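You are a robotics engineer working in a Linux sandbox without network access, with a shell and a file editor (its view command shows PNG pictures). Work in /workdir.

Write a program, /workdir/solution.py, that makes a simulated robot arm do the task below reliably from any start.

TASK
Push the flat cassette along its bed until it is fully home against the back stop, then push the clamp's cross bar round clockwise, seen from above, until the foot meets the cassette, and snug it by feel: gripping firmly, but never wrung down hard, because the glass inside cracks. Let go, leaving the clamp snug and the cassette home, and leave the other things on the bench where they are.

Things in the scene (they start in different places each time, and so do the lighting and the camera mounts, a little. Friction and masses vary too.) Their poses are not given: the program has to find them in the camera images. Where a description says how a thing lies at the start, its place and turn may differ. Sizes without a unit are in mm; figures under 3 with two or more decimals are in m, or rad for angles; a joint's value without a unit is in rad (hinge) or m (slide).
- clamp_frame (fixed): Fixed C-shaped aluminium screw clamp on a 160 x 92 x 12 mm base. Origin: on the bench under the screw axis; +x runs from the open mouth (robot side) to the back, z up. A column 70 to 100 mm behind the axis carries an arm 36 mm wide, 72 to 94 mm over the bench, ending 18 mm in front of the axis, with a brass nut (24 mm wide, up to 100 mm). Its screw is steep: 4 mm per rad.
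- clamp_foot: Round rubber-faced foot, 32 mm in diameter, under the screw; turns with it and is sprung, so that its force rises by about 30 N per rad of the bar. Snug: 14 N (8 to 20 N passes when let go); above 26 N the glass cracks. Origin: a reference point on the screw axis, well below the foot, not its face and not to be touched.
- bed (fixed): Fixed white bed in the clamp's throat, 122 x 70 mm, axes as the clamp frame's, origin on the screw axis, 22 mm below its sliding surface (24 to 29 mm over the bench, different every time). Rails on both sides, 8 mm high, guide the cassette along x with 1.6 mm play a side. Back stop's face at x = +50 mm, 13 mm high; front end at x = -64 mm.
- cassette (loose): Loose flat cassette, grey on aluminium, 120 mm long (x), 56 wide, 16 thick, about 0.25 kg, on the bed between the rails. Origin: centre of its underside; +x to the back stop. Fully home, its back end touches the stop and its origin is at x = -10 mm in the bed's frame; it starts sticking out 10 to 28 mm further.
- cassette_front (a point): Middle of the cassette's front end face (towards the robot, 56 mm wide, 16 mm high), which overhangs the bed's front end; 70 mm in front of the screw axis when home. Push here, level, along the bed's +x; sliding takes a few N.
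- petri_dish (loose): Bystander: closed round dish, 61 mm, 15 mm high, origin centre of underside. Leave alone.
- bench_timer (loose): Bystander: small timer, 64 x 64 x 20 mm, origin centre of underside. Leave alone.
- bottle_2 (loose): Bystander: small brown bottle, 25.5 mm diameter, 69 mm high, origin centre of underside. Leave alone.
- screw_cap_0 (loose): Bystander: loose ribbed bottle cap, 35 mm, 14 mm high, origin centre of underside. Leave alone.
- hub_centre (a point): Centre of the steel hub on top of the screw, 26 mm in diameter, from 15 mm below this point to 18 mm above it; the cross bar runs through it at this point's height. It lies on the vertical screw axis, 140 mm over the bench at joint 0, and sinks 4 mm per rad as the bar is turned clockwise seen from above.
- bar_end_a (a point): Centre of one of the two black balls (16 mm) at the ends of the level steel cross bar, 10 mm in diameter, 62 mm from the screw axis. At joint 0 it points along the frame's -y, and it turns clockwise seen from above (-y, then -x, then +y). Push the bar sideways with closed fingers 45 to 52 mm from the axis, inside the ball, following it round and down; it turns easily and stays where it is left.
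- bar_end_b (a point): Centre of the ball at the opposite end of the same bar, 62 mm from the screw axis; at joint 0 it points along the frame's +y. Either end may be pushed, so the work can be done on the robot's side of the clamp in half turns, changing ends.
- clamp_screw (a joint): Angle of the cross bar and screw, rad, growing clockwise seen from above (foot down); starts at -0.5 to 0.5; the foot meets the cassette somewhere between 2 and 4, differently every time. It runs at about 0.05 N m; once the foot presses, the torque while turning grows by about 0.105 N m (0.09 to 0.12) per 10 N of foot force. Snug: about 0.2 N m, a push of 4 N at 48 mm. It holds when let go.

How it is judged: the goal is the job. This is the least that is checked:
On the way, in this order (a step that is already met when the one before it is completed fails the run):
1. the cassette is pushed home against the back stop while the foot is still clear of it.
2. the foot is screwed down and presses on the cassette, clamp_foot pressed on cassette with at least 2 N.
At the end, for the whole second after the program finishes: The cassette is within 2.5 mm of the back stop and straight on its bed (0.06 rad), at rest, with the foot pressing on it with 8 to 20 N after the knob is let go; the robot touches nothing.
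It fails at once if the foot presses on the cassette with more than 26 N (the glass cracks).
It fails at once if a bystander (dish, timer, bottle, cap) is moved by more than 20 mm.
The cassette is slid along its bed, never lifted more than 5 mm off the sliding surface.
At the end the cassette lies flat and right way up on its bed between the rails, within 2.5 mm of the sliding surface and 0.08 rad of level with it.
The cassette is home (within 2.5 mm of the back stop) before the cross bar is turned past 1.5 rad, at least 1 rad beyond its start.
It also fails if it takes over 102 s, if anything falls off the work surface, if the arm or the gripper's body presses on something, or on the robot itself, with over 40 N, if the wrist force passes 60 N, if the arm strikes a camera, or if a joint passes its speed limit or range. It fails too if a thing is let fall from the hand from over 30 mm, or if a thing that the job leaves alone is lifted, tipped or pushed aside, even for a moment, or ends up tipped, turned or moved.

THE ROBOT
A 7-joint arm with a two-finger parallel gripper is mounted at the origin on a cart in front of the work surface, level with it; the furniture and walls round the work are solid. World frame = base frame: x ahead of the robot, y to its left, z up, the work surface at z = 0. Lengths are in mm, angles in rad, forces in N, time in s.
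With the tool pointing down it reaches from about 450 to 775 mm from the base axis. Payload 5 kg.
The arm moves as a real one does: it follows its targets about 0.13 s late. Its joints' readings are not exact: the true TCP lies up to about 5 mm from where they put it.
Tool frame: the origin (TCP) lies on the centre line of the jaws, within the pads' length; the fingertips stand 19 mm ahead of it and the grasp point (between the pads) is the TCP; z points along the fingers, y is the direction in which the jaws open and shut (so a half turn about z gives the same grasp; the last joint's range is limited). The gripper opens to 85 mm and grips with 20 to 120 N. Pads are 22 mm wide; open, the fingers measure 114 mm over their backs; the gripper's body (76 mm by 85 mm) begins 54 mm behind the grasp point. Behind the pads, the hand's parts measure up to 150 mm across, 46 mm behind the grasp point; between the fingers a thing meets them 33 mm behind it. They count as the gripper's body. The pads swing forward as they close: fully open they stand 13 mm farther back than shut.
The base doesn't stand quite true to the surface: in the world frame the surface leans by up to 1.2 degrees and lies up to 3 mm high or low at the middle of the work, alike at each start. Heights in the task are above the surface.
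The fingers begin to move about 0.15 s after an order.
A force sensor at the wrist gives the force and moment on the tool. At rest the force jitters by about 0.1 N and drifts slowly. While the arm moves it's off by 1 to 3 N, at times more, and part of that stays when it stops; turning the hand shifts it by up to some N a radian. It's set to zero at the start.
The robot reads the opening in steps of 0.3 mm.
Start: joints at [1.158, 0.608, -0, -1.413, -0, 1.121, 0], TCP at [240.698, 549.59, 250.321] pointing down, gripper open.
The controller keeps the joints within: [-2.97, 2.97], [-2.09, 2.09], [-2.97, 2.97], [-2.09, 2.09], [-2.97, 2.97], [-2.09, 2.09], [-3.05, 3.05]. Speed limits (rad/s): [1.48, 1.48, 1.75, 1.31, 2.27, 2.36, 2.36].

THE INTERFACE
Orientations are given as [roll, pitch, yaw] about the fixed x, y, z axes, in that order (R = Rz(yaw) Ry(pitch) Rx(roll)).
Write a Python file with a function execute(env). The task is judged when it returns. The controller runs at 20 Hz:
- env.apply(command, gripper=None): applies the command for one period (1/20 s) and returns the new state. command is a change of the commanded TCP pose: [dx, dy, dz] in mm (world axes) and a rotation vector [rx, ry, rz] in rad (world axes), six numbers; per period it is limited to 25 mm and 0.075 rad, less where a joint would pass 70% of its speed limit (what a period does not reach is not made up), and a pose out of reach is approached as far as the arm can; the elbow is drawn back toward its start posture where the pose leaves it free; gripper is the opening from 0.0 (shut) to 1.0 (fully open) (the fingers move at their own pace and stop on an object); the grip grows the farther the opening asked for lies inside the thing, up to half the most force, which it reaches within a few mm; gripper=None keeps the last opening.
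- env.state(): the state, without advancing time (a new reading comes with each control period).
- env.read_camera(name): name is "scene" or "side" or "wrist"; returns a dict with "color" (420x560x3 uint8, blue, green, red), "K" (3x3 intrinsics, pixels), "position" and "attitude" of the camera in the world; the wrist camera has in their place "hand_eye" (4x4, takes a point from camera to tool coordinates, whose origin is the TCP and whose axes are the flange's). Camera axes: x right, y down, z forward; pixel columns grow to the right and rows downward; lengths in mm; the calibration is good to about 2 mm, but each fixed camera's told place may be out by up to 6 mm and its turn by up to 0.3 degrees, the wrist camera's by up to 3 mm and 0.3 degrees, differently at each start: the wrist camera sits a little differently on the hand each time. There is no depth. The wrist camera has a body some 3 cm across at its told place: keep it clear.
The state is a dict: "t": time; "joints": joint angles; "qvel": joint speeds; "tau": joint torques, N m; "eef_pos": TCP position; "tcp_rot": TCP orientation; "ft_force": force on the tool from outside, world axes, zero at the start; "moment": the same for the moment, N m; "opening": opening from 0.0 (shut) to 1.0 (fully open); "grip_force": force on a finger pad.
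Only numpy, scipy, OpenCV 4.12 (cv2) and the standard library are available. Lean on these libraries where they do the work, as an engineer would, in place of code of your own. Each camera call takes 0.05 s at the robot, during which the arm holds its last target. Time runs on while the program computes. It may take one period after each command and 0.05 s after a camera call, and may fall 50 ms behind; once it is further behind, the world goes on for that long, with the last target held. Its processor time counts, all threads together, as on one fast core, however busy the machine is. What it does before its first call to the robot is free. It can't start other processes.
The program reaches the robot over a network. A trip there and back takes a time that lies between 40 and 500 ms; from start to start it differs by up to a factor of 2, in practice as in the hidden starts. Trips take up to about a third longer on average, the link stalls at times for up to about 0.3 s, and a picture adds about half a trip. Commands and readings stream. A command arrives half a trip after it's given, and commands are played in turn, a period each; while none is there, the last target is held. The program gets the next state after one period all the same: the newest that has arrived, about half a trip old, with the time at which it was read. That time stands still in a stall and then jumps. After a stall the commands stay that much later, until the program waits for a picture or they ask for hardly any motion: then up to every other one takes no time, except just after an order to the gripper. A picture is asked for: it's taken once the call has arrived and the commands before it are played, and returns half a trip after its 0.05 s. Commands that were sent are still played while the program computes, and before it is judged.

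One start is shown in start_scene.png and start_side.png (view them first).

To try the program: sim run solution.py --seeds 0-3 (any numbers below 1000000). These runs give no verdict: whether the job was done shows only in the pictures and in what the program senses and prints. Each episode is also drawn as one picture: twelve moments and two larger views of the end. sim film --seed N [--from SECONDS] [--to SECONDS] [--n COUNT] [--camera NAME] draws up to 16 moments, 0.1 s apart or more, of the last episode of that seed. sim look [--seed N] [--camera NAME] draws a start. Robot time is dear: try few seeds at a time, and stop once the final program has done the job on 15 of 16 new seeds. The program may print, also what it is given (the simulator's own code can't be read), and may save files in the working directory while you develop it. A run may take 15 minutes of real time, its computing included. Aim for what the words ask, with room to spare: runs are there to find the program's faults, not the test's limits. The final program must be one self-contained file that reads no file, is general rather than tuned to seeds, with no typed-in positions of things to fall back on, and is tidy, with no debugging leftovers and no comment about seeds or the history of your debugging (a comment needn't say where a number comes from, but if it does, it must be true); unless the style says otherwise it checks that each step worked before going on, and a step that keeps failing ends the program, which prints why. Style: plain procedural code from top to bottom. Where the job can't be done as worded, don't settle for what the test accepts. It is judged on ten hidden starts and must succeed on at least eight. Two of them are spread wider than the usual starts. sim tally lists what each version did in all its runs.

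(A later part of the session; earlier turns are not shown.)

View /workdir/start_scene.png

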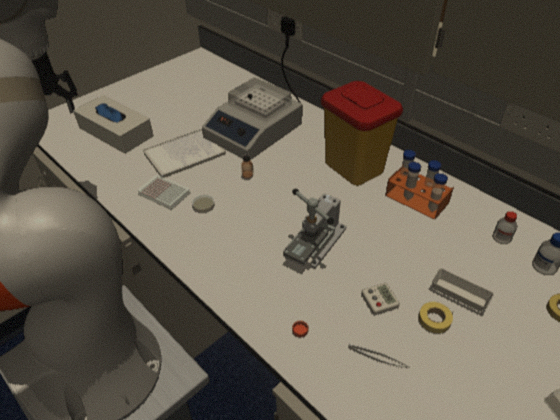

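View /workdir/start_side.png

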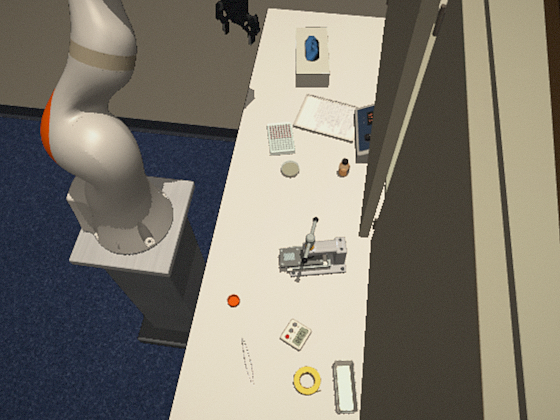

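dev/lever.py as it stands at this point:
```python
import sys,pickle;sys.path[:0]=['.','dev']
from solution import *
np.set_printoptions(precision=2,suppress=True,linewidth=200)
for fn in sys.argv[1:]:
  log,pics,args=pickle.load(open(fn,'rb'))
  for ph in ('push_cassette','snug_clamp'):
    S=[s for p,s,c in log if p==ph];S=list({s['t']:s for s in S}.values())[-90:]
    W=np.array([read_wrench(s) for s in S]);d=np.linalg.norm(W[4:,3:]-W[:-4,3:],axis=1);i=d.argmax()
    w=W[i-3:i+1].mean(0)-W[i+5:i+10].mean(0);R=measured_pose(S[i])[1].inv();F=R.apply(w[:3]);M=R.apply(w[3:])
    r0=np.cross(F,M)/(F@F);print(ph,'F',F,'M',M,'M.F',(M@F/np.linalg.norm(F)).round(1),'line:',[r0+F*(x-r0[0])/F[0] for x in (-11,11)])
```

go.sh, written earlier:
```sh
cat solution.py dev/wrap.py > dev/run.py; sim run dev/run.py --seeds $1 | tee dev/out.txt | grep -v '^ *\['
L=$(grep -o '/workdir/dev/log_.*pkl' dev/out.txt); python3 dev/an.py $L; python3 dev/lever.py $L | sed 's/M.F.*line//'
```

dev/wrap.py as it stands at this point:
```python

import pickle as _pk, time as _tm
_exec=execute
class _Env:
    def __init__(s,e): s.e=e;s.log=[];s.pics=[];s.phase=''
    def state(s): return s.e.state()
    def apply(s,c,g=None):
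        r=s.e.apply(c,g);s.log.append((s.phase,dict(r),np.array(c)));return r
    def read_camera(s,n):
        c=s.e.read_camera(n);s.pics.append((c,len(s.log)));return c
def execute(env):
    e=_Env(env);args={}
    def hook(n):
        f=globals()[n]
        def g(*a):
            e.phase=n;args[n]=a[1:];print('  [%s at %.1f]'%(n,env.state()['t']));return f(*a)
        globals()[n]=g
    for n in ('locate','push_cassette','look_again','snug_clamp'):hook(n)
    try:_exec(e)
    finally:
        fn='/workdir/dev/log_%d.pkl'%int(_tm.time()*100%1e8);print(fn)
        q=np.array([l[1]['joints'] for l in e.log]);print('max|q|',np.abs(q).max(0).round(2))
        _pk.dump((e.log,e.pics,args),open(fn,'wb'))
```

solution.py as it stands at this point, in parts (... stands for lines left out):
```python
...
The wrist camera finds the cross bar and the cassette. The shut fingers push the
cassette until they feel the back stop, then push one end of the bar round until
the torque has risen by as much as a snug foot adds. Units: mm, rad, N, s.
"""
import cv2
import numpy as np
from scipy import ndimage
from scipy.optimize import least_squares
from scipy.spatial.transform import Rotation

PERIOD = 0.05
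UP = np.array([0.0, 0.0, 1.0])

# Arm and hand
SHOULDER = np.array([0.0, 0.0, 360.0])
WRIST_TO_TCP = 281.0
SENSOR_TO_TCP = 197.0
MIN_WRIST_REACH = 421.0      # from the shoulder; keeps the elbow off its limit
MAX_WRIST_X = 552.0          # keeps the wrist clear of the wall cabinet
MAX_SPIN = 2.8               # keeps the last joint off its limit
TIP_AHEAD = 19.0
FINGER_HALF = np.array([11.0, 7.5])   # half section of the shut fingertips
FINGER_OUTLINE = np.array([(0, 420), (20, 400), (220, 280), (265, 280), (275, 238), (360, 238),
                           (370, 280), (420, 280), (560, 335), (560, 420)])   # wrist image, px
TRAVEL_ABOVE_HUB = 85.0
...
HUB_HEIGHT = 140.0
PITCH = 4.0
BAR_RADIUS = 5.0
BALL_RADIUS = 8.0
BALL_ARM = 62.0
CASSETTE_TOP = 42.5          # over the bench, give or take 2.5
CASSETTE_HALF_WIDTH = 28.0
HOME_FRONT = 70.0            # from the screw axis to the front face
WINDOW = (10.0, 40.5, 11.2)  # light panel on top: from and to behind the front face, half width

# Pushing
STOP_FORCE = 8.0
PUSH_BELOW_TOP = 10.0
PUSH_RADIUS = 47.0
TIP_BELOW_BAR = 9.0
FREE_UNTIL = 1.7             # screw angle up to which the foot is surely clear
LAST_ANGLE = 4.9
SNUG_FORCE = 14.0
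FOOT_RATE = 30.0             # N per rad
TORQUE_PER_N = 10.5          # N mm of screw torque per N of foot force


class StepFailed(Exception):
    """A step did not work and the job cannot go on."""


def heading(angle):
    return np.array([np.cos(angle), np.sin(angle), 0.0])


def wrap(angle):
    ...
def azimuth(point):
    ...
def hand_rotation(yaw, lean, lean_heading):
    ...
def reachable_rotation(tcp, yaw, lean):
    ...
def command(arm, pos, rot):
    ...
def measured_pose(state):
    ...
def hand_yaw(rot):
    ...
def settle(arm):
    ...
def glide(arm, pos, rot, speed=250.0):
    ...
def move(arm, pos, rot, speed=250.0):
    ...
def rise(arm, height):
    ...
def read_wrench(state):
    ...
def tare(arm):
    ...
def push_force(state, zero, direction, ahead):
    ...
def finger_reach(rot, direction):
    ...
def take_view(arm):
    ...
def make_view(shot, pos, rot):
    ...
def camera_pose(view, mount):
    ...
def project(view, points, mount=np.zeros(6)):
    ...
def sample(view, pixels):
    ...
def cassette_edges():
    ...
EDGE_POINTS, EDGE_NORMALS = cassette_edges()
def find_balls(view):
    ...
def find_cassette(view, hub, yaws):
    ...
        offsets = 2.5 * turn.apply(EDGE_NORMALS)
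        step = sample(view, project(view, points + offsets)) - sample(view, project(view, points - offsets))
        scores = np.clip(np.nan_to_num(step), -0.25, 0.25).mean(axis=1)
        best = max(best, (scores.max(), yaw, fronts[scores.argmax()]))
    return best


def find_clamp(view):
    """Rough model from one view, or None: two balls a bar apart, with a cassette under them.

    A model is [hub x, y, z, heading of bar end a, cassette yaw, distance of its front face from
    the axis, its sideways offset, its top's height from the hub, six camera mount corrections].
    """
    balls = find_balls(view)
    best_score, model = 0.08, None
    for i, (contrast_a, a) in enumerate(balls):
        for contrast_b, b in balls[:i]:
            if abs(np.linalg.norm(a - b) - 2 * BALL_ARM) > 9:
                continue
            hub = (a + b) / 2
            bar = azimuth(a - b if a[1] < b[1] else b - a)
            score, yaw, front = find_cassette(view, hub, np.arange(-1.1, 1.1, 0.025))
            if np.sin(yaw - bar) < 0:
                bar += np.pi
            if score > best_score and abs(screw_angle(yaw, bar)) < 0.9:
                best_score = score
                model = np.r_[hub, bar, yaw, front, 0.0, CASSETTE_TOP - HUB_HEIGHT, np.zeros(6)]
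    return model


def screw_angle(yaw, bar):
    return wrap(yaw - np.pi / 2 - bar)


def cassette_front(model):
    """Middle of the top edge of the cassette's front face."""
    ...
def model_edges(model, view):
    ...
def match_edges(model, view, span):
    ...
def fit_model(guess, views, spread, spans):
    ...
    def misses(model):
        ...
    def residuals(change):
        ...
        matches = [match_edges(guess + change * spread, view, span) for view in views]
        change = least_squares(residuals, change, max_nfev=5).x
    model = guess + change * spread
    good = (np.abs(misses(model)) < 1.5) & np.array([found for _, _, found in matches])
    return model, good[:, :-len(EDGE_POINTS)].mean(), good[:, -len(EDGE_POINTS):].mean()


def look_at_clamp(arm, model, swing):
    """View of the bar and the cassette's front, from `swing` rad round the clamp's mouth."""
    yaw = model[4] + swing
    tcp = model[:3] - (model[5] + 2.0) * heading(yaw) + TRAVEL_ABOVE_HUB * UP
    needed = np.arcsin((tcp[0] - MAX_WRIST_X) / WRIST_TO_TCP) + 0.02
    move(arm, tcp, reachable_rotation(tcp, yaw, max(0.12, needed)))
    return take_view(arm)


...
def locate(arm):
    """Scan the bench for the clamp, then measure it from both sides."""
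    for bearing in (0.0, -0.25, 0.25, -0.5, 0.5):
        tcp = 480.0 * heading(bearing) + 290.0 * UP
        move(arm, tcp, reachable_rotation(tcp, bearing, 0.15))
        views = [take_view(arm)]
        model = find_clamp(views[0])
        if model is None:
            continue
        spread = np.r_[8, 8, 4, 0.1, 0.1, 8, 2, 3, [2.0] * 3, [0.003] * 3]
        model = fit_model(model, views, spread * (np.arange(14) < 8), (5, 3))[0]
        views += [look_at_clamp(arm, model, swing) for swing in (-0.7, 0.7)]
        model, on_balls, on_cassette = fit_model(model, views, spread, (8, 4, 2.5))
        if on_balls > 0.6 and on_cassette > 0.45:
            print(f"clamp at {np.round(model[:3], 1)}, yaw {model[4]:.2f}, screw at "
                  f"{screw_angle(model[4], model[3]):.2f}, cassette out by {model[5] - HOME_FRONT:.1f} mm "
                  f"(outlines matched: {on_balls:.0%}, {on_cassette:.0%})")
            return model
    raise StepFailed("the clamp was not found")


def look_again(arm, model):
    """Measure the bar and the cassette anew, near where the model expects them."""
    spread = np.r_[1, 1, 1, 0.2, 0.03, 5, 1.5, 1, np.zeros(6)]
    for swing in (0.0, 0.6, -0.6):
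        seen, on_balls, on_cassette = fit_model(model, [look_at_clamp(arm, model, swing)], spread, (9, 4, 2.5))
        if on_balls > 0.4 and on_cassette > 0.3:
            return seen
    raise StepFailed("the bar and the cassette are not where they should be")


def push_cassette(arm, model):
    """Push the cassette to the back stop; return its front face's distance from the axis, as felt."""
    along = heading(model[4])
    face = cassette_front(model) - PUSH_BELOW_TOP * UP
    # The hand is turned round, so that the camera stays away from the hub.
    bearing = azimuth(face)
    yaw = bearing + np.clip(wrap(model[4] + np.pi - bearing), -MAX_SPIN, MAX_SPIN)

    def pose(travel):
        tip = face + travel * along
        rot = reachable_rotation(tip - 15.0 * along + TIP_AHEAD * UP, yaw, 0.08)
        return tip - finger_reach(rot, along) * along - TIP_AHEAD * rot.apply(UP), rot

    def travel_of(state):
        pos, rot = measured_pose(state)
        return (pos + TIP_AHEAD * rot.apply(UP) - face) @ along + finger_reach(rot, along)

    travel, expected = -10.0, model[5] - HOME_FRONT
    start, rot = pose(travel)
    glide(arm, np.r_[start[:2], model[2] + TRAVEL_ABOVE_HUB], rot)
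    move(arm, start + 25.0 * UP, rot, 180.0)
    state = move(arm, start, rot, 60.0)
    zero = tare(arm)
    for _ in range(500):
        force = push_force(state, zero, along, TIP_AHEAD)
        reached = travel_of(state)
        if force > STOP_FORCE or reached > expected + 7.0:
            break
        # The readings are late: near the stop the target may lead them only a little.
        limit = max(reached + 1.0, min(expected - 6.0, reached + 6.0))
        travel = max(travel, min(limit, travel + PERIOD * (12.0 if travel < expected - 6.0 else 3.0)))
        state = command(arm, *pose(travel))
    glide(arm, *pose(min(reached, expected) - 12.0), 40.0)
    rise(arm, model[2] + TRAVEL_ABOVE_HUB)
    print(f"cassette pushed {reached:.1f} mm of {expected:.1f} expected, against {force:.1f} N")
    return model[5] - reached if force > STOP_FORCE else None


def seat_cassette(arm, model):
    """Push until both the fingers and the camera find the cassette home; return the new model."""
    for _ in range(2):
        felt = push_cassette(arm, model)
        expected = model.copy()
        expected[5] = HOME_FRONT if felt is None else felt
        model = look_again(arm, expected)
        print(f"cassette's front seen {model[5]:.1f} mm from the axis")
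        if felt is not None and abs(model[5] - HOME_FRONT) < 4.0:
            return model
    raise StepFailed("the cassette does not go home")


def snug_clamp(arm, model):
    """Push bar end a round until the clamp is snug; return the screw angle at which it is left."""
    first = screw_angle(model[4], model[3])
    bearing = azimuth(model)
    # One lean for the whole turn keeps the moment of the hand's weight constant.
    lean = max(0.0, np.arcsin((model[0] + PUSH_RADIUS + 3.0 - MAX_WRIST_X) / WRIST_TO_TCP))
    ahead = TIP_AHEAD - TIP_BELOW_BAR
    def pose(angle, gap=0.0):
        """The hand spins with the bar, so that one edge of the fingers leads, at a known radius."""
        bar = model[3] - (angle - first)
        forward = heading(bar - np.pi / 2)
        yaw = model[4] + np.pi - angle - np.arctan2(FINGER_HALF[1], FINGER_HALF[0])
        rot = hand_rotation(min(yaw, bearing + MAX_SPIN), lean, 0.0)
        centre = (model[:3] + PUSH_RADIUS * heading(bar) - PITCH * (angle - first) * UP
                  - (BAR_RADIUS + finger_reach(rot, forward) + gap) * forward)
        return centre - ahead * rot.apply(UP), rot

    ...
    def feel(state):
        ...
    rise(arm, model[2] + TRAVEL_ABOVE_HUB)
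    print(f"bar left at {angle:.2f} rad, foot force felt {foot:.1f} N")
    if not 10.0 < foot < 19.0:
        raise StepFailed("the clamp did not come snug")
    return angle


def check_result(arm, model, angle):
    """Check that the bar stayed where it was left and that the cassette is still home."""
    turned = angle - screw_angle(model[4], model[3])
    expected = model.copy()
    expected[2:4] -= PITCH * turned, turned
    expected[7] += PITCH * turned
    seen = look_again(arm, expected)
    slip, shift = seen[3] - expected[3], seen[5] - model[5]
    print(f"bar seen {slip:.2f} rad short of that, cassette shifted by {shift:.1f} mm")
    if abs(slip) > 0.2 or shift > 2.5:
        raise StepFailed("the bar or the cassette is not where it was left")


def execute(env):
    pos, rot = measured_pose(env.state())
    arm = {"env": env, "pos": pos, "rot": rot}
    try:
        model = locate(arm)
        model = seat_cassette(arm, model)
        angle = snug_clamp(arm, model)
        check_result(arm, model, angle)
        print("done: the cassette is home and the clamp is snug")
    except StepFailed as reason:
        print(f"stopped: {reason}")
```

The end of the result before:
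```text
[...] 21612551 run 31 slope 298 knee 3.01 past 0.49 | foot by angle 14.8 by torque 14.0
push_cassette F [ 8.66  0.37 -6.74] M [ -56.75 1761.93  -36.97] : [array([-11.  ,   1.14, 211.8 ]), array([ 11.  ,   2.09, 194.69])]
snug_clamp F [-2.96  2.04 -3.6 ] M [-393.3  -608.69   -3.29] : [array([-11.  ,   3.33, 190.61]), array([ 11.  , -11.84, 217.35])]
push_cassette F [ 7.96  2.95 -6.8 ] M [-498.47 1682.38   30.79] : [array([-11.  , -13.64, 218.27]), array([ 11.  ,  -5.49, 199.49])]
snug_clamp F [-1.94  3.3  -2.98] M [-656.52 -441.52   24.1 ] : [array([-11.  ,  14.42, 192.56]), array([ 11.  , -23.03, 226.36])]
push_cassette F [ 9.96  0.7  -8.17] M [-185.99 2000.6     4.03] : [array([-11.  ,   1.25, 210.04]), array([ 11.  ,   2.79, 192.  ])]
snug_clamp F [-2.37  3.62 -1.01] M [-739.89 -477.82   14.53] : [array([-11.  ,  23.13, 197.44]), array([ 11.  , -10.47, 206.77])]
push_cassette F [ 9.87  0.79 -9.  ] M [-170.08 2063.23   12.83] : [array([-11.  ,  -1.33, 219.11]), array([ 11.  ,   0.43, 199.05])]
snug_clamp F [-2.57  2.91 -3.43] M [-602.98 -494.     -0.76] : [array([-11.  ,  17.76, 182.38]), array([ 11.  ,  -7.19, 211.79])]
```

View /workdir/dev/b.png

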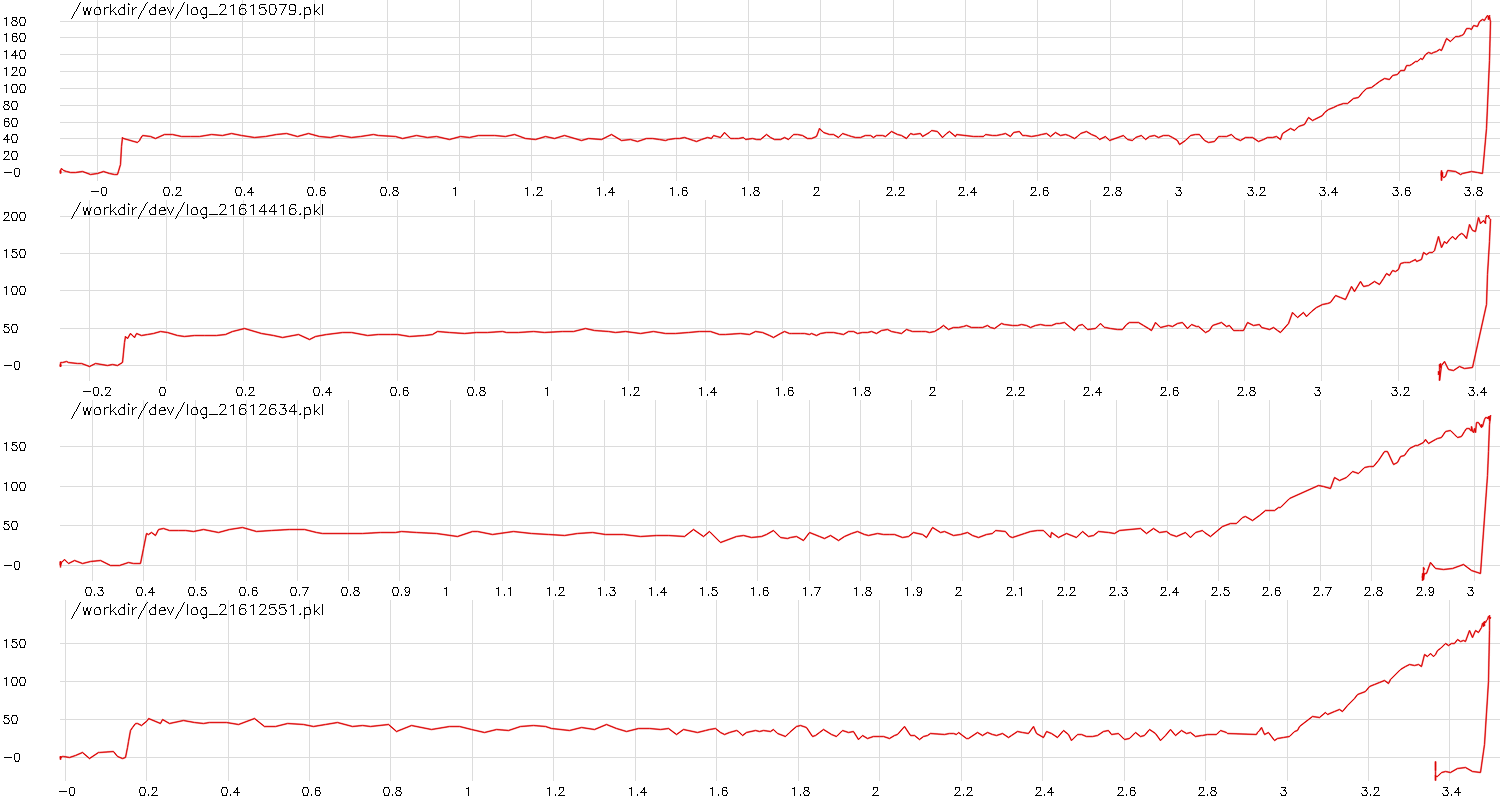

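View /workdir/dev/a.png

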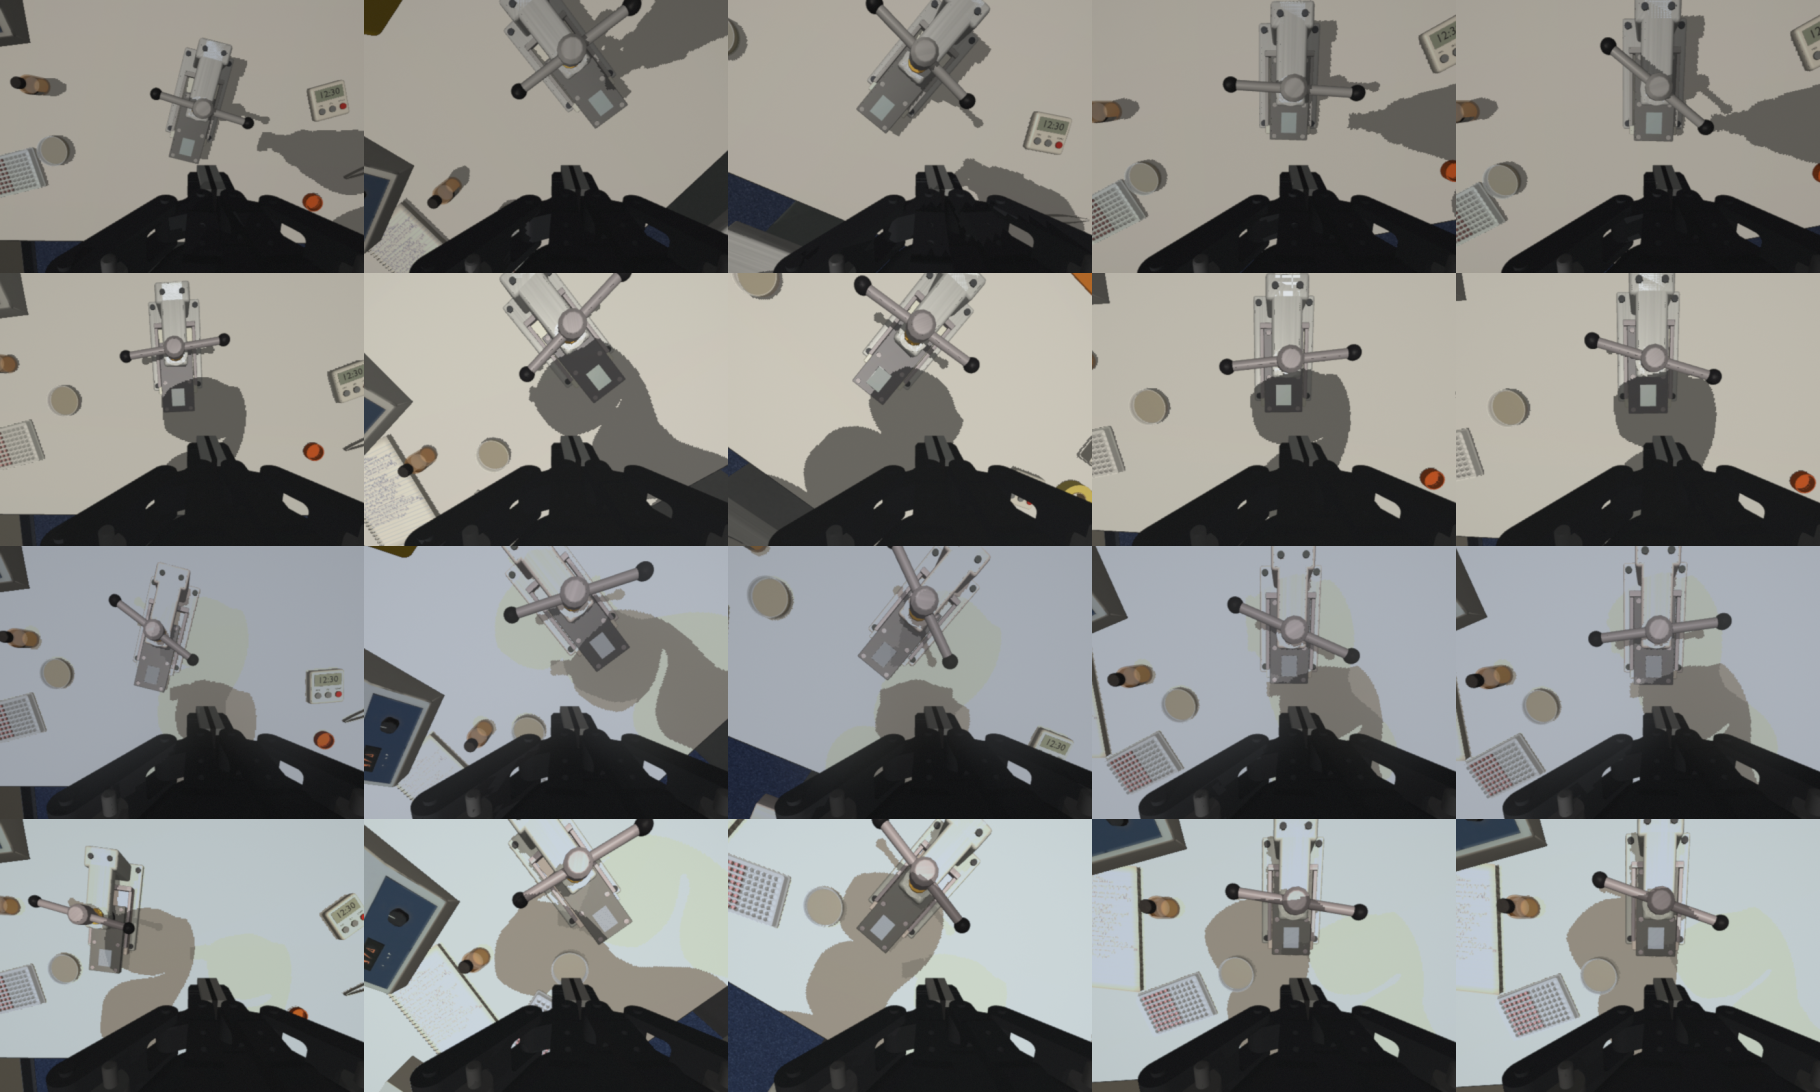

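```bash
cd /workdir; python3 - <<'E'
s=open('solution.py').read()
def rep(a,b):
    global s
    assert s.count(a)==1,a
    s=s.replace(a,b)
rep("(model[5] + 2.0) * heading(yaw)","(model[5] * np.cos(swing) + 4.0) * heading(yaw)")
rep("480.0 * heading(bearing) + 290.0 * UP","460.0 * heading(bearing) + 325.0 * UP")
rep("min(yaw, bearing + MAX_SPIN)","np.clip(yaw, bearing - MAX_SPIN, bearing + MAX_SPIN)")
rep("abs(screw_angle(yaw, bar)) < 0.9","abs(screw_angle(yaw, bar)) < 1.3")
rep("""    balls = find_balls(view)
    best_score, model = 0.08, None
    for i, (contrast_a, a) in enumerate(balls):
        for contrast_b, b in balls[:i]:
""","""    balls = find_balls(view)
    best_score, model = 0.0, None
    for i, (contrast, a) in enumerate(balls):
        for _, b in balls[:i]:
""")
rep("""            if score > best_score and abs(screw_angle(yaw, bar)) < 1.3:
                best_score = score
""","""            if score > 0.06 and score * contrast > best_score and abs(screw_angle(yaw, bar)) < 1.3:
                best_score = score * contrast
""")
a=s.index("def snug_clamp");b=s.index("def check_result")
s=s[:a]+'''def felt_foot_force(trace):
    """(Screw angle, foot force) now, from the torque's rise over its free-running level."""
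    angles, torques = np.array(trace).T
    recent = angles >= min(angles[-1] - 0.03, angles[-3:].min())
    free = (angles > angles[-1] - 1.3) & (angles < angles[-1] - 0.6)
    if angles[-1] < FREE_UNTIL or not free.any():
        return angles[-1], 0.0
    return angles[recent].mean(), (torques[recent].mean() - np.median(torques[free])) / TORQUE_PER_N


def turn_bar(arm, model):
    """Push bar end a round until the clamp is snug.

    Returns the screw angle at which the bar is left, or None if the fingers did not meet it.
    """
    first = screw_angle(model[4], model[3])
    bearing = azimuth(model)
    # One lean for the whole turn keeps the moment of the hand's weight constant.
    lean = max(0.0, np.arcsin((model[0] + PUSH_RADIUS + 3.0 - MAX_WRIST_X) / WRIST_TO_TCP))
    ahead = TIP_AHEAD - TIP_BELOW_BAR

    def pose(angle, gap=0.0):
        """The hand spins with the bar, so that one edge of the fingers leads, at a known radius."""
        bar = model[3] - (angle - first)
        forward = heading(bar - np.pi / 2)
        yaw = model[4] + np.pi - angle - np.arctan2(FINGER_HALF[1], FINGER_HALF[0])
        rot = hand_rotation(np.clip(yaw, bearing - MAX_SPIN, bearing + MAX_SPIN), lean, 0.0)
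        centre = (model[:3] + PUSH_RADIUS * heading(bar) - PITCH * (angle - first) * UP
                  - (BAR_RADIUS + finger_reach(rot, forward) + gap) * forward)
        return centre - ahead * rot.apply(UP), rot

    angles = np.arange(first, LAST_ANGLE + 0.1, 0.004)
    path = np.array([pose(angle)[0] for angle in angles])

    def feel(state):
        """Screw angle and torque (N mm) in this reading."""
        angle = angles[np.linalg.norm(path - state["eef_pos"], axis=1).argmin()]
        forward = heading(model[3] - (angle - first) - np.pi / 2)
        return angle, PUSH_RADIUS * push_force(state, zero, forward, ahead)

    start, rot = pose(first, 10.0)
    glide(arm, np.r_[start[:2], model[2] + TRAVEL_ABOVE_HUB], rot)
    state = move(arm, start, rot, 80.0)
    zero = tare(arm)
    glide(arm, *pose(first), 25.0)

    angle, speed, goal, foot = first, 0.0, LAST_ANGLE, 0.0
    trace, goals, missed = [(first, 0.0)], [], False
    for _ in range(800):
        reached, torque = feel(state)
        if reached > trace[-1][0]:
            trace.append((reached, torque))
            at, foot = felt_foot_force(trace)
            missed = reached > first + 0.25 and max(t for _, t in trace) < LEAST_DRAG
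            # The torque gives the first half of the snug force and the spring's rate the second,
            # so that neither the thread's friction nor the spring alone sets the result.
            if foot < 4.0:
                goals = []
            elif foot < 10.0 or not goals:
                goals.append(at + (SNUG_FORCE - foot) / FOOT_RATE)
            goal = np.median(goals) if goals else LAST_ANGLE
        if missed or reached > goal - 0.01 or foot > MOST_FORCE or torque > MOST_TORQUE:
            break
        wanted = 0.6 if angle < FREE_UNTIL - 0.3 else 0.15 if goals else 0.25
        speed += np.clip(wanted - speed, -0.04, 0.04)
        # The readings are late: where the foot may press, the target may lead them only a little.
        limit = min(goal, max(min(FREE_UNTIL, reached + 0.45), reached + 0.2))
        angle = max(angle, min(angle + speed * PERIOD, limit))
        state = command(arm, *pose(angle))

    glide(arm, *pose(angle, 8.0), 25.0)
    rise(arm, model[2] + TRAVEL_ABOVE_HUB)
    if missed:
        print("the fingers did not meet the bar")
        return None
    print(f"bar left at {angle:.2f} rad, foot force felt {foot:.1f} N")
    if not 9.0 < foot < 19.0:
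        raise StepFailed("the clamp did not come snug")
    return angle


def snug_clamp(arm, model):
    """Turn the bar, measuring anew if it is missed; return the model and the final screw angle."""
    angle = turn_bar(arm, model)
    if angle is None:
        model = locate(arm)
        angle = turn_bar(arm, model)
    if angle is None:
        raise StepFailed("the fingers keep missing the bar")
    return model, angle


'''+s[b:]
rep("        angle = snug_clamp(arm, model)","        model, angle = snug_clamp(arm, model)")
rep("""TORQUE_PER_N = 10.5          # N mm of screw torque per N of foot force
""","""TORQUE_PER_N = 10.5          # N mm of screw torque per N of foot force
MOST_FORCE = 17.0            # felt foot force at which the turn ends in any case
MOST_TORQUE = 320.0          # N mm, likewise
LEAST_DRAG = 15.0            # N mm; less than this and the bar is not being turned
""")
rep("""    angles = np.arange(first, LAST_ANGLE + 0.1, 0.004)
    path = np.array([pose(angle)[0] for angle in angles])
""","""    knots = np.arange(first, LAST_ANGLE + 0.2, 0.1)
    angles = np.arange(first, knots[-1], 0.004)
    path = make_interp_spline(knots, [pose(angle)[0] for angle in knots], k=1)(angles)
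""")
rep("from scipy.optimize","from scipy.interpolate import make_interp_spline\nfrom scipy.optimize")
open('solution.py','w').write(s)
E
cat solution.py > dev/touch.py; cat >> dev/touch.py <<'E'

def execute(env):
    pos, rot = measured_pose(env.state())
    arm = {"env": env, "pos": pos, "rot": rot}
    m=locate(arm)
    for name,pt,yaw in (('hub',m[:3]+18*UP,m[4]),('cassette',cassette_front(m)-6*heading(m[4]),azimuth(m)+2.8)):
        rot=reachable_rotation(pt+19*UP,yaw,0.1 if name=='hub' else 0.0)
        p=pt-19*rot.apply(UP)
        glide(arm,np.r_[p[:2],m[2]+85],rot);move(arm,p+6*UP,rot,120);z=tare(arm)
        for i in range(140):
            s=command(arm,arm['pos']-0.1*UP,rot)
            if (read_wrench(s)-z)[2]>(2.0 if name=='hub' else 1.0):break
        print(name,'touched at',round(s['eef_pos'][2]-p[2],1),'mm from predicted',(read_wrench(s)-z).round(1))
        rise(arm,m[2]+85)
E
sim run dev/touch.py --seeds 3-4
```

```text
seed 3: ran (38.13 s, 0.28 s of it while the program computed)
  peaks (forces smoothed over 0.04 s; joint_speed as a share of its limit): {'wrist_N': 9.34, 'joint_speed': 0.56}
  printed:
    clamp at [573.   23.8 146.1], yaw 0.05, screw at -0.11, cassette out by 23.7 mm (outlines matched: 100%, 99%)
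    hub touched at -2.9 mm from predicted [ -0.7   0.1   3.8 -17.   92.8   4.4]
    cassette touched at -1.4 mm from predicted [-0.3  0.2  2.  -2.8 87.6  4.7]
seed 4: ran (31.51 s, 0.26 s of it while the program computed)
  peaks (forces smoothed over 0.04 s; joint_speed as a share of its limit): {'wrist_N': 9.09, 'joint_speed': 0.59}
  printed:
    clamp at [561.7  49.9 140.3], yaw -0.24, screw at 0.41, cassette out by 23.2 mm (outlines matched: 100%, 97%)
    hub touched at 0.4 mm from predicted [ -0.1  -0.2   2.4 -22.8  43.9  -1.7]
    cassette touched at 3.2 mm from predicted [  0.3  -0.4   1.2 -26.1   0.   -2.1]
seed 3 drawn, picture: /workdir/pics/film_10_3.png
seed 4 drawn, picture: /workdir/pics/film_10_4.png
2 run
```

```bash
cd /workdir; sed -i 's/TIP_BELOW_BAR = 9.0/TIP_BELOW_BAR = 10.0/' solution.py; sed -i "s/args\[n\]=a\[1:\]/args[n]=a[1:]/; s/'snug_clamp'):hook/'snug_clamp'):hook/" dev/wrap.py; sed -i 's/p+10\*r/p+9*r/; s/,10)))/,9)))/' dev/an.py; sed -i 's/; python3 dev\/lever.py.*//' dev/go.sh; bash dev/go.sh 6-10
cat > dev/sc.py <<'E'
import sys,pickle,glob;sys.path[:0]=['.','dev']
from solution import *
for fn in sorted(glob.glob('dev/log_*')):
    log,pics,args=pickle.load(open(fn,'rb'));c,i=pics[0];v=make_view(c,*measured_pose(log[i][1]));B=find_balls(v);out=[]
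    for i,(ca,a) in enumerate(B):
        for cb,b in B[:i]:
            if abs(np.linalg.norm(a-b)-124)<9: out.append((round(float(ca),2),round(float(find_cassette(v,(a+b)/2,np.arange(-1.1,1.1,.025))[0]),3),round(float(np.linalg.norm(a-b)))))
    print(fn,[round(float(b[0]),2) for b in B[:4]],out)
E
python3 dev/sc.py
```

View /workdir/dev/b.png

View /workdir/dev/a.png

```text
seed 6: ran (53.86 s, 0.24 s of it while the program computed)
  peaks (forces smoothed over 0.04 s; joint_speed as a share of its limit): {'wrist_N': 8.67, 'joint_speed': 0.57}
  printed:
    clamp at [536.4 -20.5 148.5], yaw -0.07, screw at -0.45, cassette out by 20.4 mm (outlines matched: 100%, 100%)
    cassette pushed 23.0 mm of 20.4 expected, against 8.0 N
    cassette's front seen 68.8 mm from the axis
    bar left at 3.17 rad, foot force felt 11.4 N
    bar seen 0.03 rad short of that, cassette shifted by 0.0 mm
    done: the cassette is home and the clamp is snug
    /workdir/dev/log_21639768.pkl
    max|q| [1.16 0.65 0.44 2.06 0.3  1.12 2.84]
seed 7: ran (58.66 s, 0.4 s of it while the program computed)
  peaks (forces smoothed over 0.04 s; joint_speed as a share of its limit): {'wrist_N': 14.49, 'joint_speed': 0.55}
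  printed:
    clamp at [494.2 183.8 142. ], yaw -0.16, screw at -0.20, cassette out by 11.7 mm (outlines matched: 97%, 95%)
    cassette pushed 13.1 mm of 11.7 expected, against 8.4 N
    cassette's front seen 68.7 mm from the axis
    bar left at 4.04 rad, foot force felt 13.2 N
    bar seen 0.04 rad short of that, cassette shifted by -0.1 mm
    done: the cassette is home and the clamp is snug
    /workdir/dev/log_21640243.pkl
    max|q| [1.16 0.71 0.45 2.06 0.29 1.12 2.49]
seed 8: ran (56.01 s, 0.35 s of it while the program computed)
  peaks (forces smoothed over 0.04 s; joint_speed as a share of its limit): {'wrist_N': 8.07, 'joint_speed': 0.58}
  printed:
    clamp at [506.5 102.5 144. ], yaw 0.18, screw at -0.26, cassette out by 20.3 mm (outlines matched: 100%, 96%)
    cassette pushed 22.1 mm of 20.3 expected, against 8.0 N
    cassette's front seen 69.4 mm from the axis
    bar left at 3.46 rad, foot force felt 12.6 N
    bar seen 0.03 rad short of that, cassette shifted by -0.1 mm
    done: the cassette is home and the clamp is snug
    /workdir/dev/log_21640143.pkl
    max|q| [1.16 0.65 0.45 2.06 0.21 1.12 2.82]
seed 9: ran (53.17 s, 0.21 s of it while the program computed)
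  peaks (forces smoothed over 0.04 s; joint_speed as a share of its limit): {'wrist_N': 13.13, 'joint_speed': 0.56}
  printed:
    clamp at [ 505.2 -122.2  147.6], yaw 0.17, screw at -0.01, cassette out by 10.1 mm (outlines matched: 99%, 88%)
    cassette pushed 11.7 mm of 10.1 expected, against 8.5 N
    cassette's front seen 68.1 mm from the axis
    bar left at 2.90 rad, foot force felt 13.3 N
    bar seen 0.05 rad short of that, cassette shifted by 0.1 mm
    done: the cassette is home and the clamp is snug
    /workdir/dev/log_21639503.pkl
    max|q| [1.16 0.66 0.53 2.06 0.34 1.12 2.84]
seed 10: ran (54.88 s, 0.17 s of it while the program computed)
  peaks (forces smoothed over 0.04 s; joint_speed as a share of its limit): {'wrist_N': 8.82, 'joint_speed': 0.56}
  printed:
    clamp at [ 507.8 -144.2  143.6], yaw -0.21, screw at 0.32, cassette out by 11.1 mm (outlines matched: 100%, 95%)
    cassette pushed 13.5 mm of 11.1 expected, against 8.1 N
    cassette's front seen 68.4 mm from the axis
    bar left at 3.16 rad, foot force felt 12.0 N
    bar seen 0.02 rad short of that, cassette shifted by 0.2 mm
    done: the cassette is home and the clamp is snug
    /workdir/dev/log_21644572.pkl
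    max|q| [1.16 0.65 0.49 2.06 0.32 1.12 2.77]
seed 6 drawn, picture: /workdir/pics/film_15_6.png
seed 7 drawn, picture: /workdir/pics/film_15_7.png
seed 8 drawn, picture: /workdir/pics/film_15_8.png
seed 9 drawn, picture: /workdir/pics/film_15_9.png
seed 10 drawn, picture: /workdir/pics/film_15_10.png
5 run
21639768 run 44 slope 274 knee 2.67 past 0.49 | foot by angle 14.8 by torque 12.9
21640243 run 34 slope 269 knee 3.51 past 0.52 | foot by angle 15.6 by torque 13.3
21640143 run 43 slope 275 knee 2.96 past 0.50 | foot by angle 14.9 by torque 13.0
21639503 run 45 slope 327 knee 2.44 past 0.45 | foot by angle 13.4 by torque 13.9
21644572 run 47 slope 258 knee 2.64 past 0.52 | foot by angle 15.5 by torque 12.7
dev/log_21589889.pkl [0.94, 0.7, 0.3, 0.24] [(0.7, 0.249, 125), (0.19, 0.159, 120)]
dev/log_21612551.pkl [0.98, 0.81, 0.31, 0.3] [(0.81, 0.233, 126), (0.3, 0.095, 124), (0.3, 0.136, 132), (0.26, 0.102, 122), (0.26, 0.136, 120), (0.23, 0.136, 127), (0.23, 0.105, 129)]
dev/log_21612634.pkl [0.96, 0.8, 0.76, 0.3] [(0.8, 0.17, 125), (0.24, 0.046, 118), (0.23, 0.055, 117)]
dev/log_21614416.pkl [1.12, 1.07, 0.36, 0.26] [(1.07, 0.25, 128)]
dev/log_21615079.pkl [1.1, 1.07, 0.9, 0.25] [(0.9, 0.142, 127), (0.24, 0.075, 121), (0.2, 0.055, 116), (0.2, 0.022, 125)]
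dev/log_21639503.pkl [0.53, 0.44, 0.3, 0.26] [(0.44, 0.17, 130)]
dev/log_21639768.pkl [1.03, 1.01, 0.97, 0.23] [(1.01, 0.223, 129)]
dev/log_21640143.pkl [1.01, 0.96, 0.81, 0.43] [(0.81, 0.099, 123), (0.81, 0.142, 126), (0.43, 0.069, 120)]
dev/log_21640243.pkl [1.06, 0.9, 0.65, 0.3] [(0.65, 0.191, 126), (0.3, 0.09, 119), (0.3, 0.158, 116), (0.3, 0.093, 122), (0.24, 0.112, 116), (0.24, 0.127, 130)]
dev/log_21644572.pkl [0.98, 0.95, 0.82, 0.28] [(0.82, 0.204, 127), (0.23, 0.087, 117), (0.22, 0.145, 117)]
```

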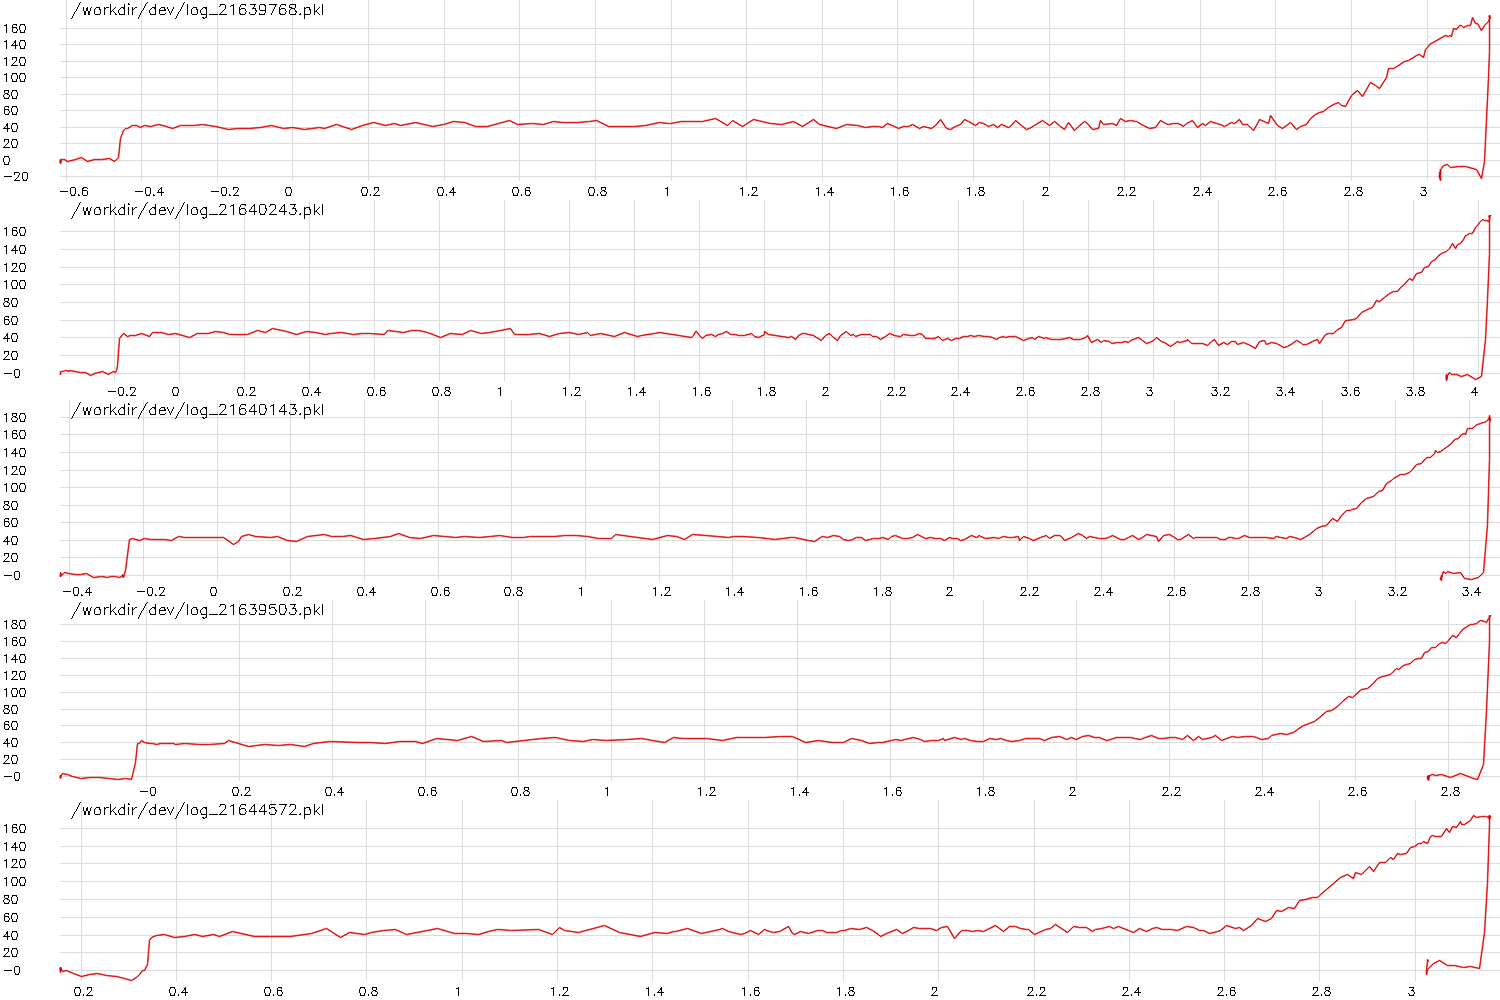

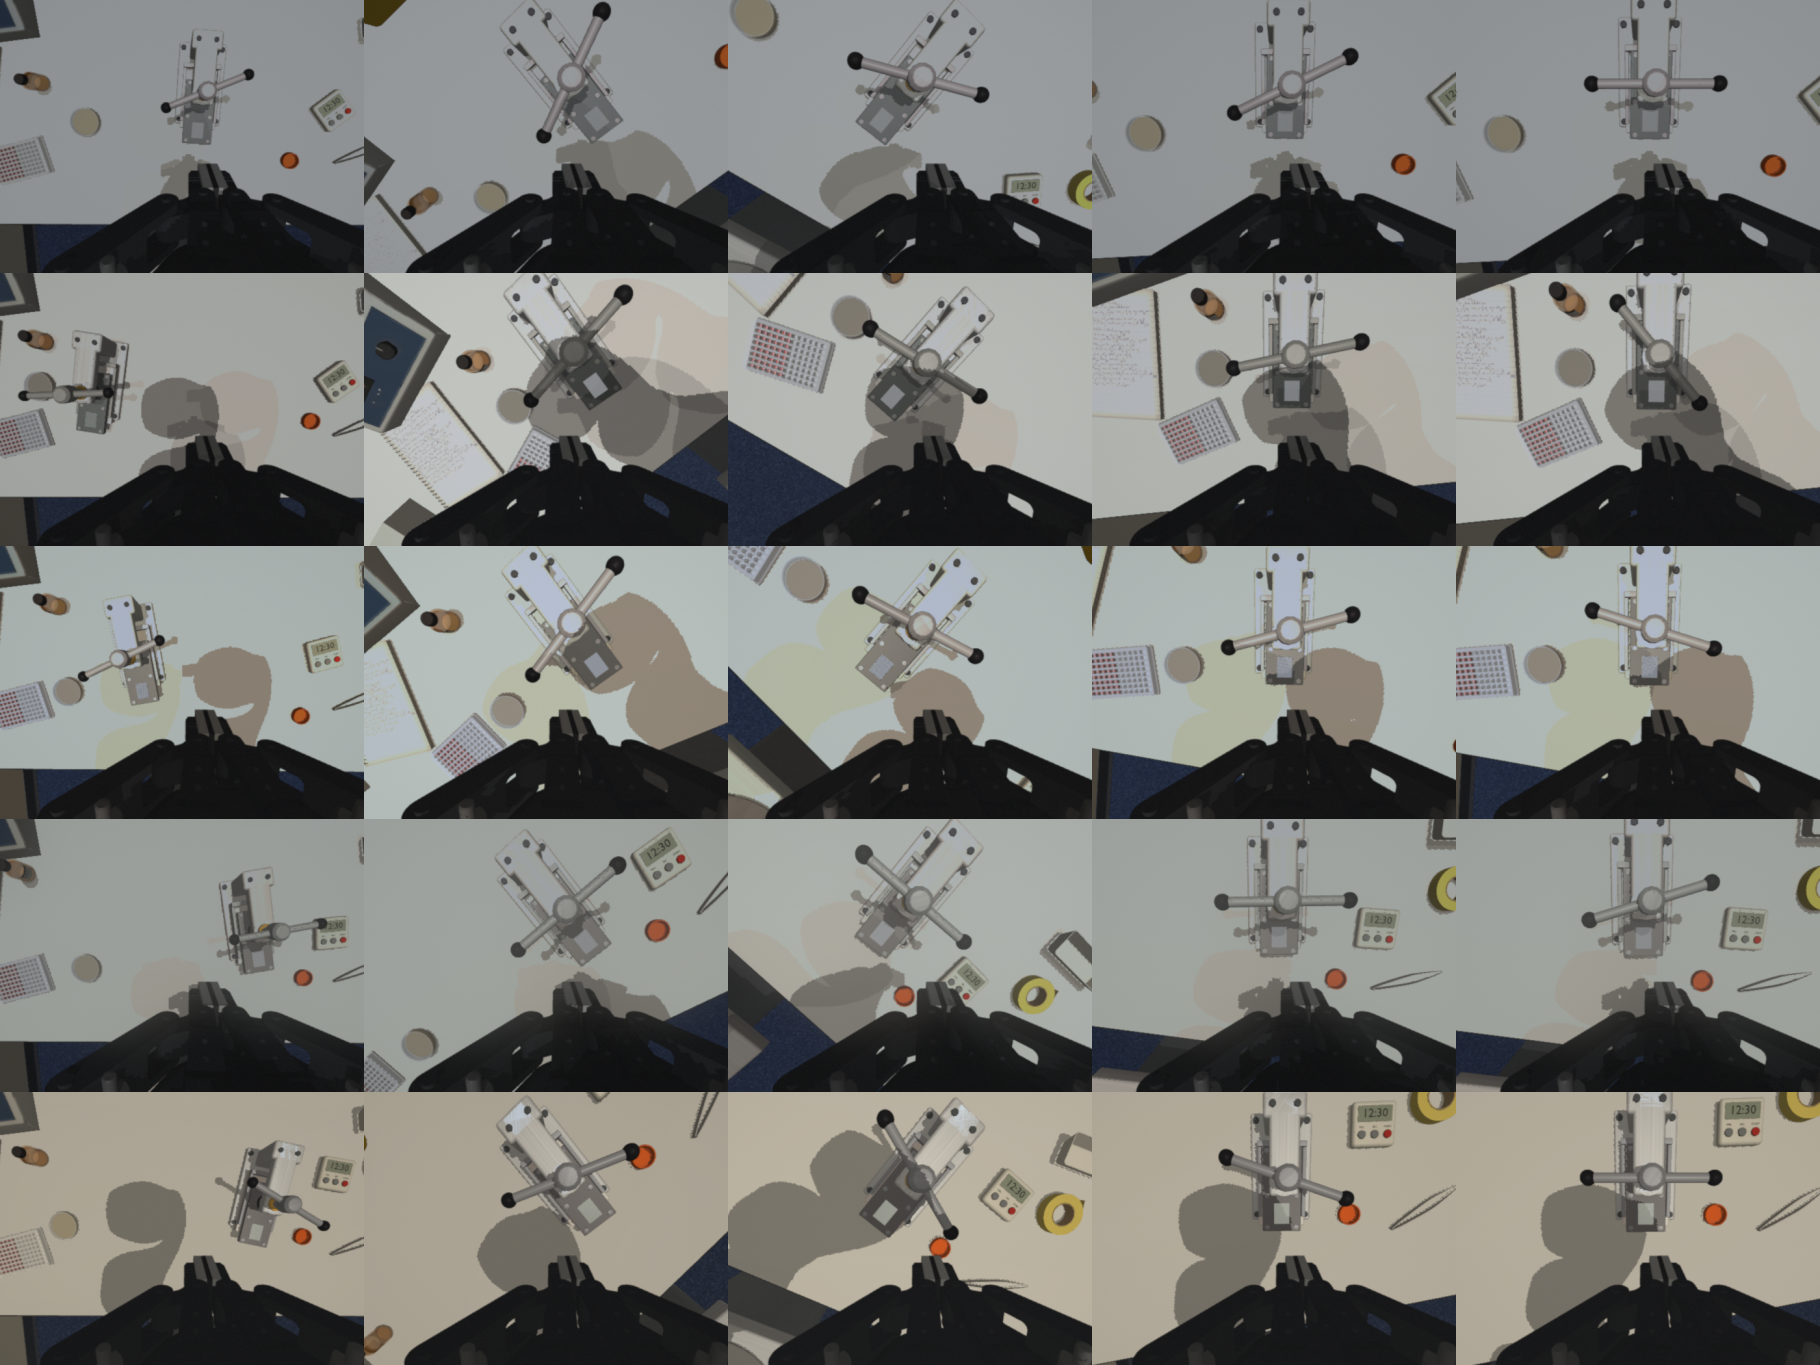

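```bash
cd /workdir; python3 - <<'E'
s=open('solution.py').read()
def rep(a,b):
    global s
    assert s.count(a)==1,a
    s=s.replace(a,b)
rep("MAX_WRIST_X = 552.0","MAX_WRIST_X = 546.0")
a=s.index("def find_clamp");b=s.index("def screw_angle")
s=s[:a]+'''def clamp_guesses(view):
    """The likeliest rough models in one view: two balls a bar apart, with a cassette under them.

    A model is [hub x, y, z, heading of bar end a, cassette yaw, distance of its front face from
    the axis, its sideways offset, its top's height from the hub, six camera mount corrections].
    """
    balls = find_balls(view)
    guesses = []
    for i, (contrast, a) in enumerate(balls):
        for _, b in balls[:i]:
            if abs(np.linalg.norm(a - b) - 2 * BALL_ARM) > 12:
                continue
            hub, bar = (a + b) / 2, azimuth(a - b)
            score, yaw, front = find_cassette(view, hub, np.arange(-1.1, 1.1, 0.025))
            if np.sin(yaw - bar) < 0:
                bar += np.pi
            model = np.r_[hub, bar, yaw, front, 0.0, CASSETTE_TOP - HUB_HEIGHT, np.zeros(6)]
            guesses.append((score * contrast, model))
    return [model for _, model in sorted(guesses, key=lambda guess: -guess[0])[:3]]


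'''+s[b:]
rep('''def look_at_clamp''','''def find_clamp(view):
    """The guess whose outlines best fit this view, or None if none does."""
    fits = [fit_model(guess, [view], np.r_[GUESS_SPREAD, np.zeros(6)], (5, 3)) for guess in clamp_guesses(view)]
    fits = [fit for fit in fits if min(fit[1:]) > 0.55]
    return max(fits, key=lambda fit: fit[1] + fit[2])[0] if fits else None


def look_at_clamp''')
rep('''        spread = np.r_[8, 8, 4, 0.1, 0.1, 8, 2, 3, [2.0] * 3, [0.003] * 3]
        model = fit_model(model, views, spread * (np.arange(14) < 8), (5, 3))[0]
''','')
rep("fit_model(model, views, spread, (8, 4, 2.5))","fit_model(model, views, np.r_[GUESS_SPREAD, MOUNT_SPREAD], (8, 4, 2.5))")
rep('''
# Pushing
''','''
# How far the parts of a model (see clamp_guesses) may be off
GUESS_SPREAD = (8, 8, 4, 0.1, 0.1, 8, 2, 3)
MOUNT_SPREAD = (2, 2, 2, 0.003, 0.003, 0.003)
LATER_SPREAD = (1, 1, 1, 0.2, 0.03, 5, 1.5, 1)

# Pushing
''')
rep("np.r_[1, 1, 1, 0.2, 0.03, 5, 1.5, 1, np.zeros(6)]","np.r_[LATER_SPREAD, np.zeros(6)]")
open('solution.py','w').write(s)
E
cat > dev/sc.py <<'E'
import sys,pickle,glob,time;sys.path[:0]=['.','dev']
from solution import *
for fn in sorted(glob.glob('dev/log_*')):
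    log,pics,args=pickle.load(open(fn,'rb'));c,i=pics[0];v=make_view(c,*measured_pose(log[i][1]));T=args['push_cassette'][0];t=time.process_time()
    out=[fit_model(g,[v],np.r_[GUESS_SPREAD,np.zeros(6)],(5,3)) for g in clamp_guesses(v)]
    print(fn,'%.2fs'%(time.process_time()-t),[(round(float(np.linalg.norm(m[:3]-T[:3]))),round(float(a),2),round(float(b),2)) for m,a,b in out])
E
python3 dev/sc.py
cat solution.py > dev/cab.py; cat >> dev/cab.py <<'E'

def execute(env):
    pos, rot = measured_pose(env.state())
    arm = {"env": env, "pos": pos, "rot": rot}
    r=hand_rotation(0,0.15,0);x=MAX_WRIST_X+12+281*np.sin(.15)
    move(arm,np.array([x-60,240,230.]),r);move(arm,np.array([x,240,230.]),r,60)
    for y in (120,0,-120,-240):
        s=move(arm,np.array([x,y,230.]),r,90);print(y,s['tau'].round(1))
E
sim run dev/cab.py --seeds 6
```

```text
dev/log_21589889.pkl 0.20s [(4, 1.0, 1.0), (19, 0.66, 0.45)]
dev/log_21612551.pkl 0.29s [(2, 1.0, 0.88), (22, 0.69, 0.82), (49, 0.59, 0.45)]
dev/log_21612634.pkl 0.20s [(2, 1.0, 0.88), (122, 0.53, 0.2), (108, 0.59, 0.12)]
dev/log_21614416.pkl 0.09s [(2, 1.0, 0.98)]
dev/log_21615079.pkl 0.21s [(3, 1.0, 0.63), (119, 0.66, 0.24), (133, 0.56, 0.12)]
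dev/log_21639503.pkl 0.15s [(2, 0.94, 0.88), (25, 0.56, 0.39)]
dev/log_21639768.pkl 0.09s [(2, 1.0, 1.0)]
dev/log_21640143.pkl 0.19s [(4, 1.0, 0.9), (92, 0.84, 0.45), (26, 0.75, 0.37)]
dev/log_21640243.pkl 0.32s [(4, 0.88, 0.88), (13, 0.62, 0.82), (7, 0.34, 0.8)]
dev/log_21644572.pkl 0.24s [(4, 1.0, 0.88), (18, 0.38, 0.73), (40, 0.47, 0.33)]
seed 6: ran (19.41 s)
  peaks (forces smoothed over 0.04 s; joint_speed as a share of its limit): {'wrist_N': 2.97, 'joint_speed': 0.21}
  printed:
    120 [  1.8 -55.7  -0.6  23.2  -0.7  -0.4   0. ]
    0 [  1.3 -54.5  -0.3  22.7  -0.6  -0.4   0. ]
    -120 [  1.5 -56.3   0.   22.8  -0.5  -0.4   0. ]
    -240 [  1.5 -61.    0.2  23.3  -0.5  -0.3   0. ]
seed 6 drawn, picture: /workdir/pics/film_16_6.png
1 run
```

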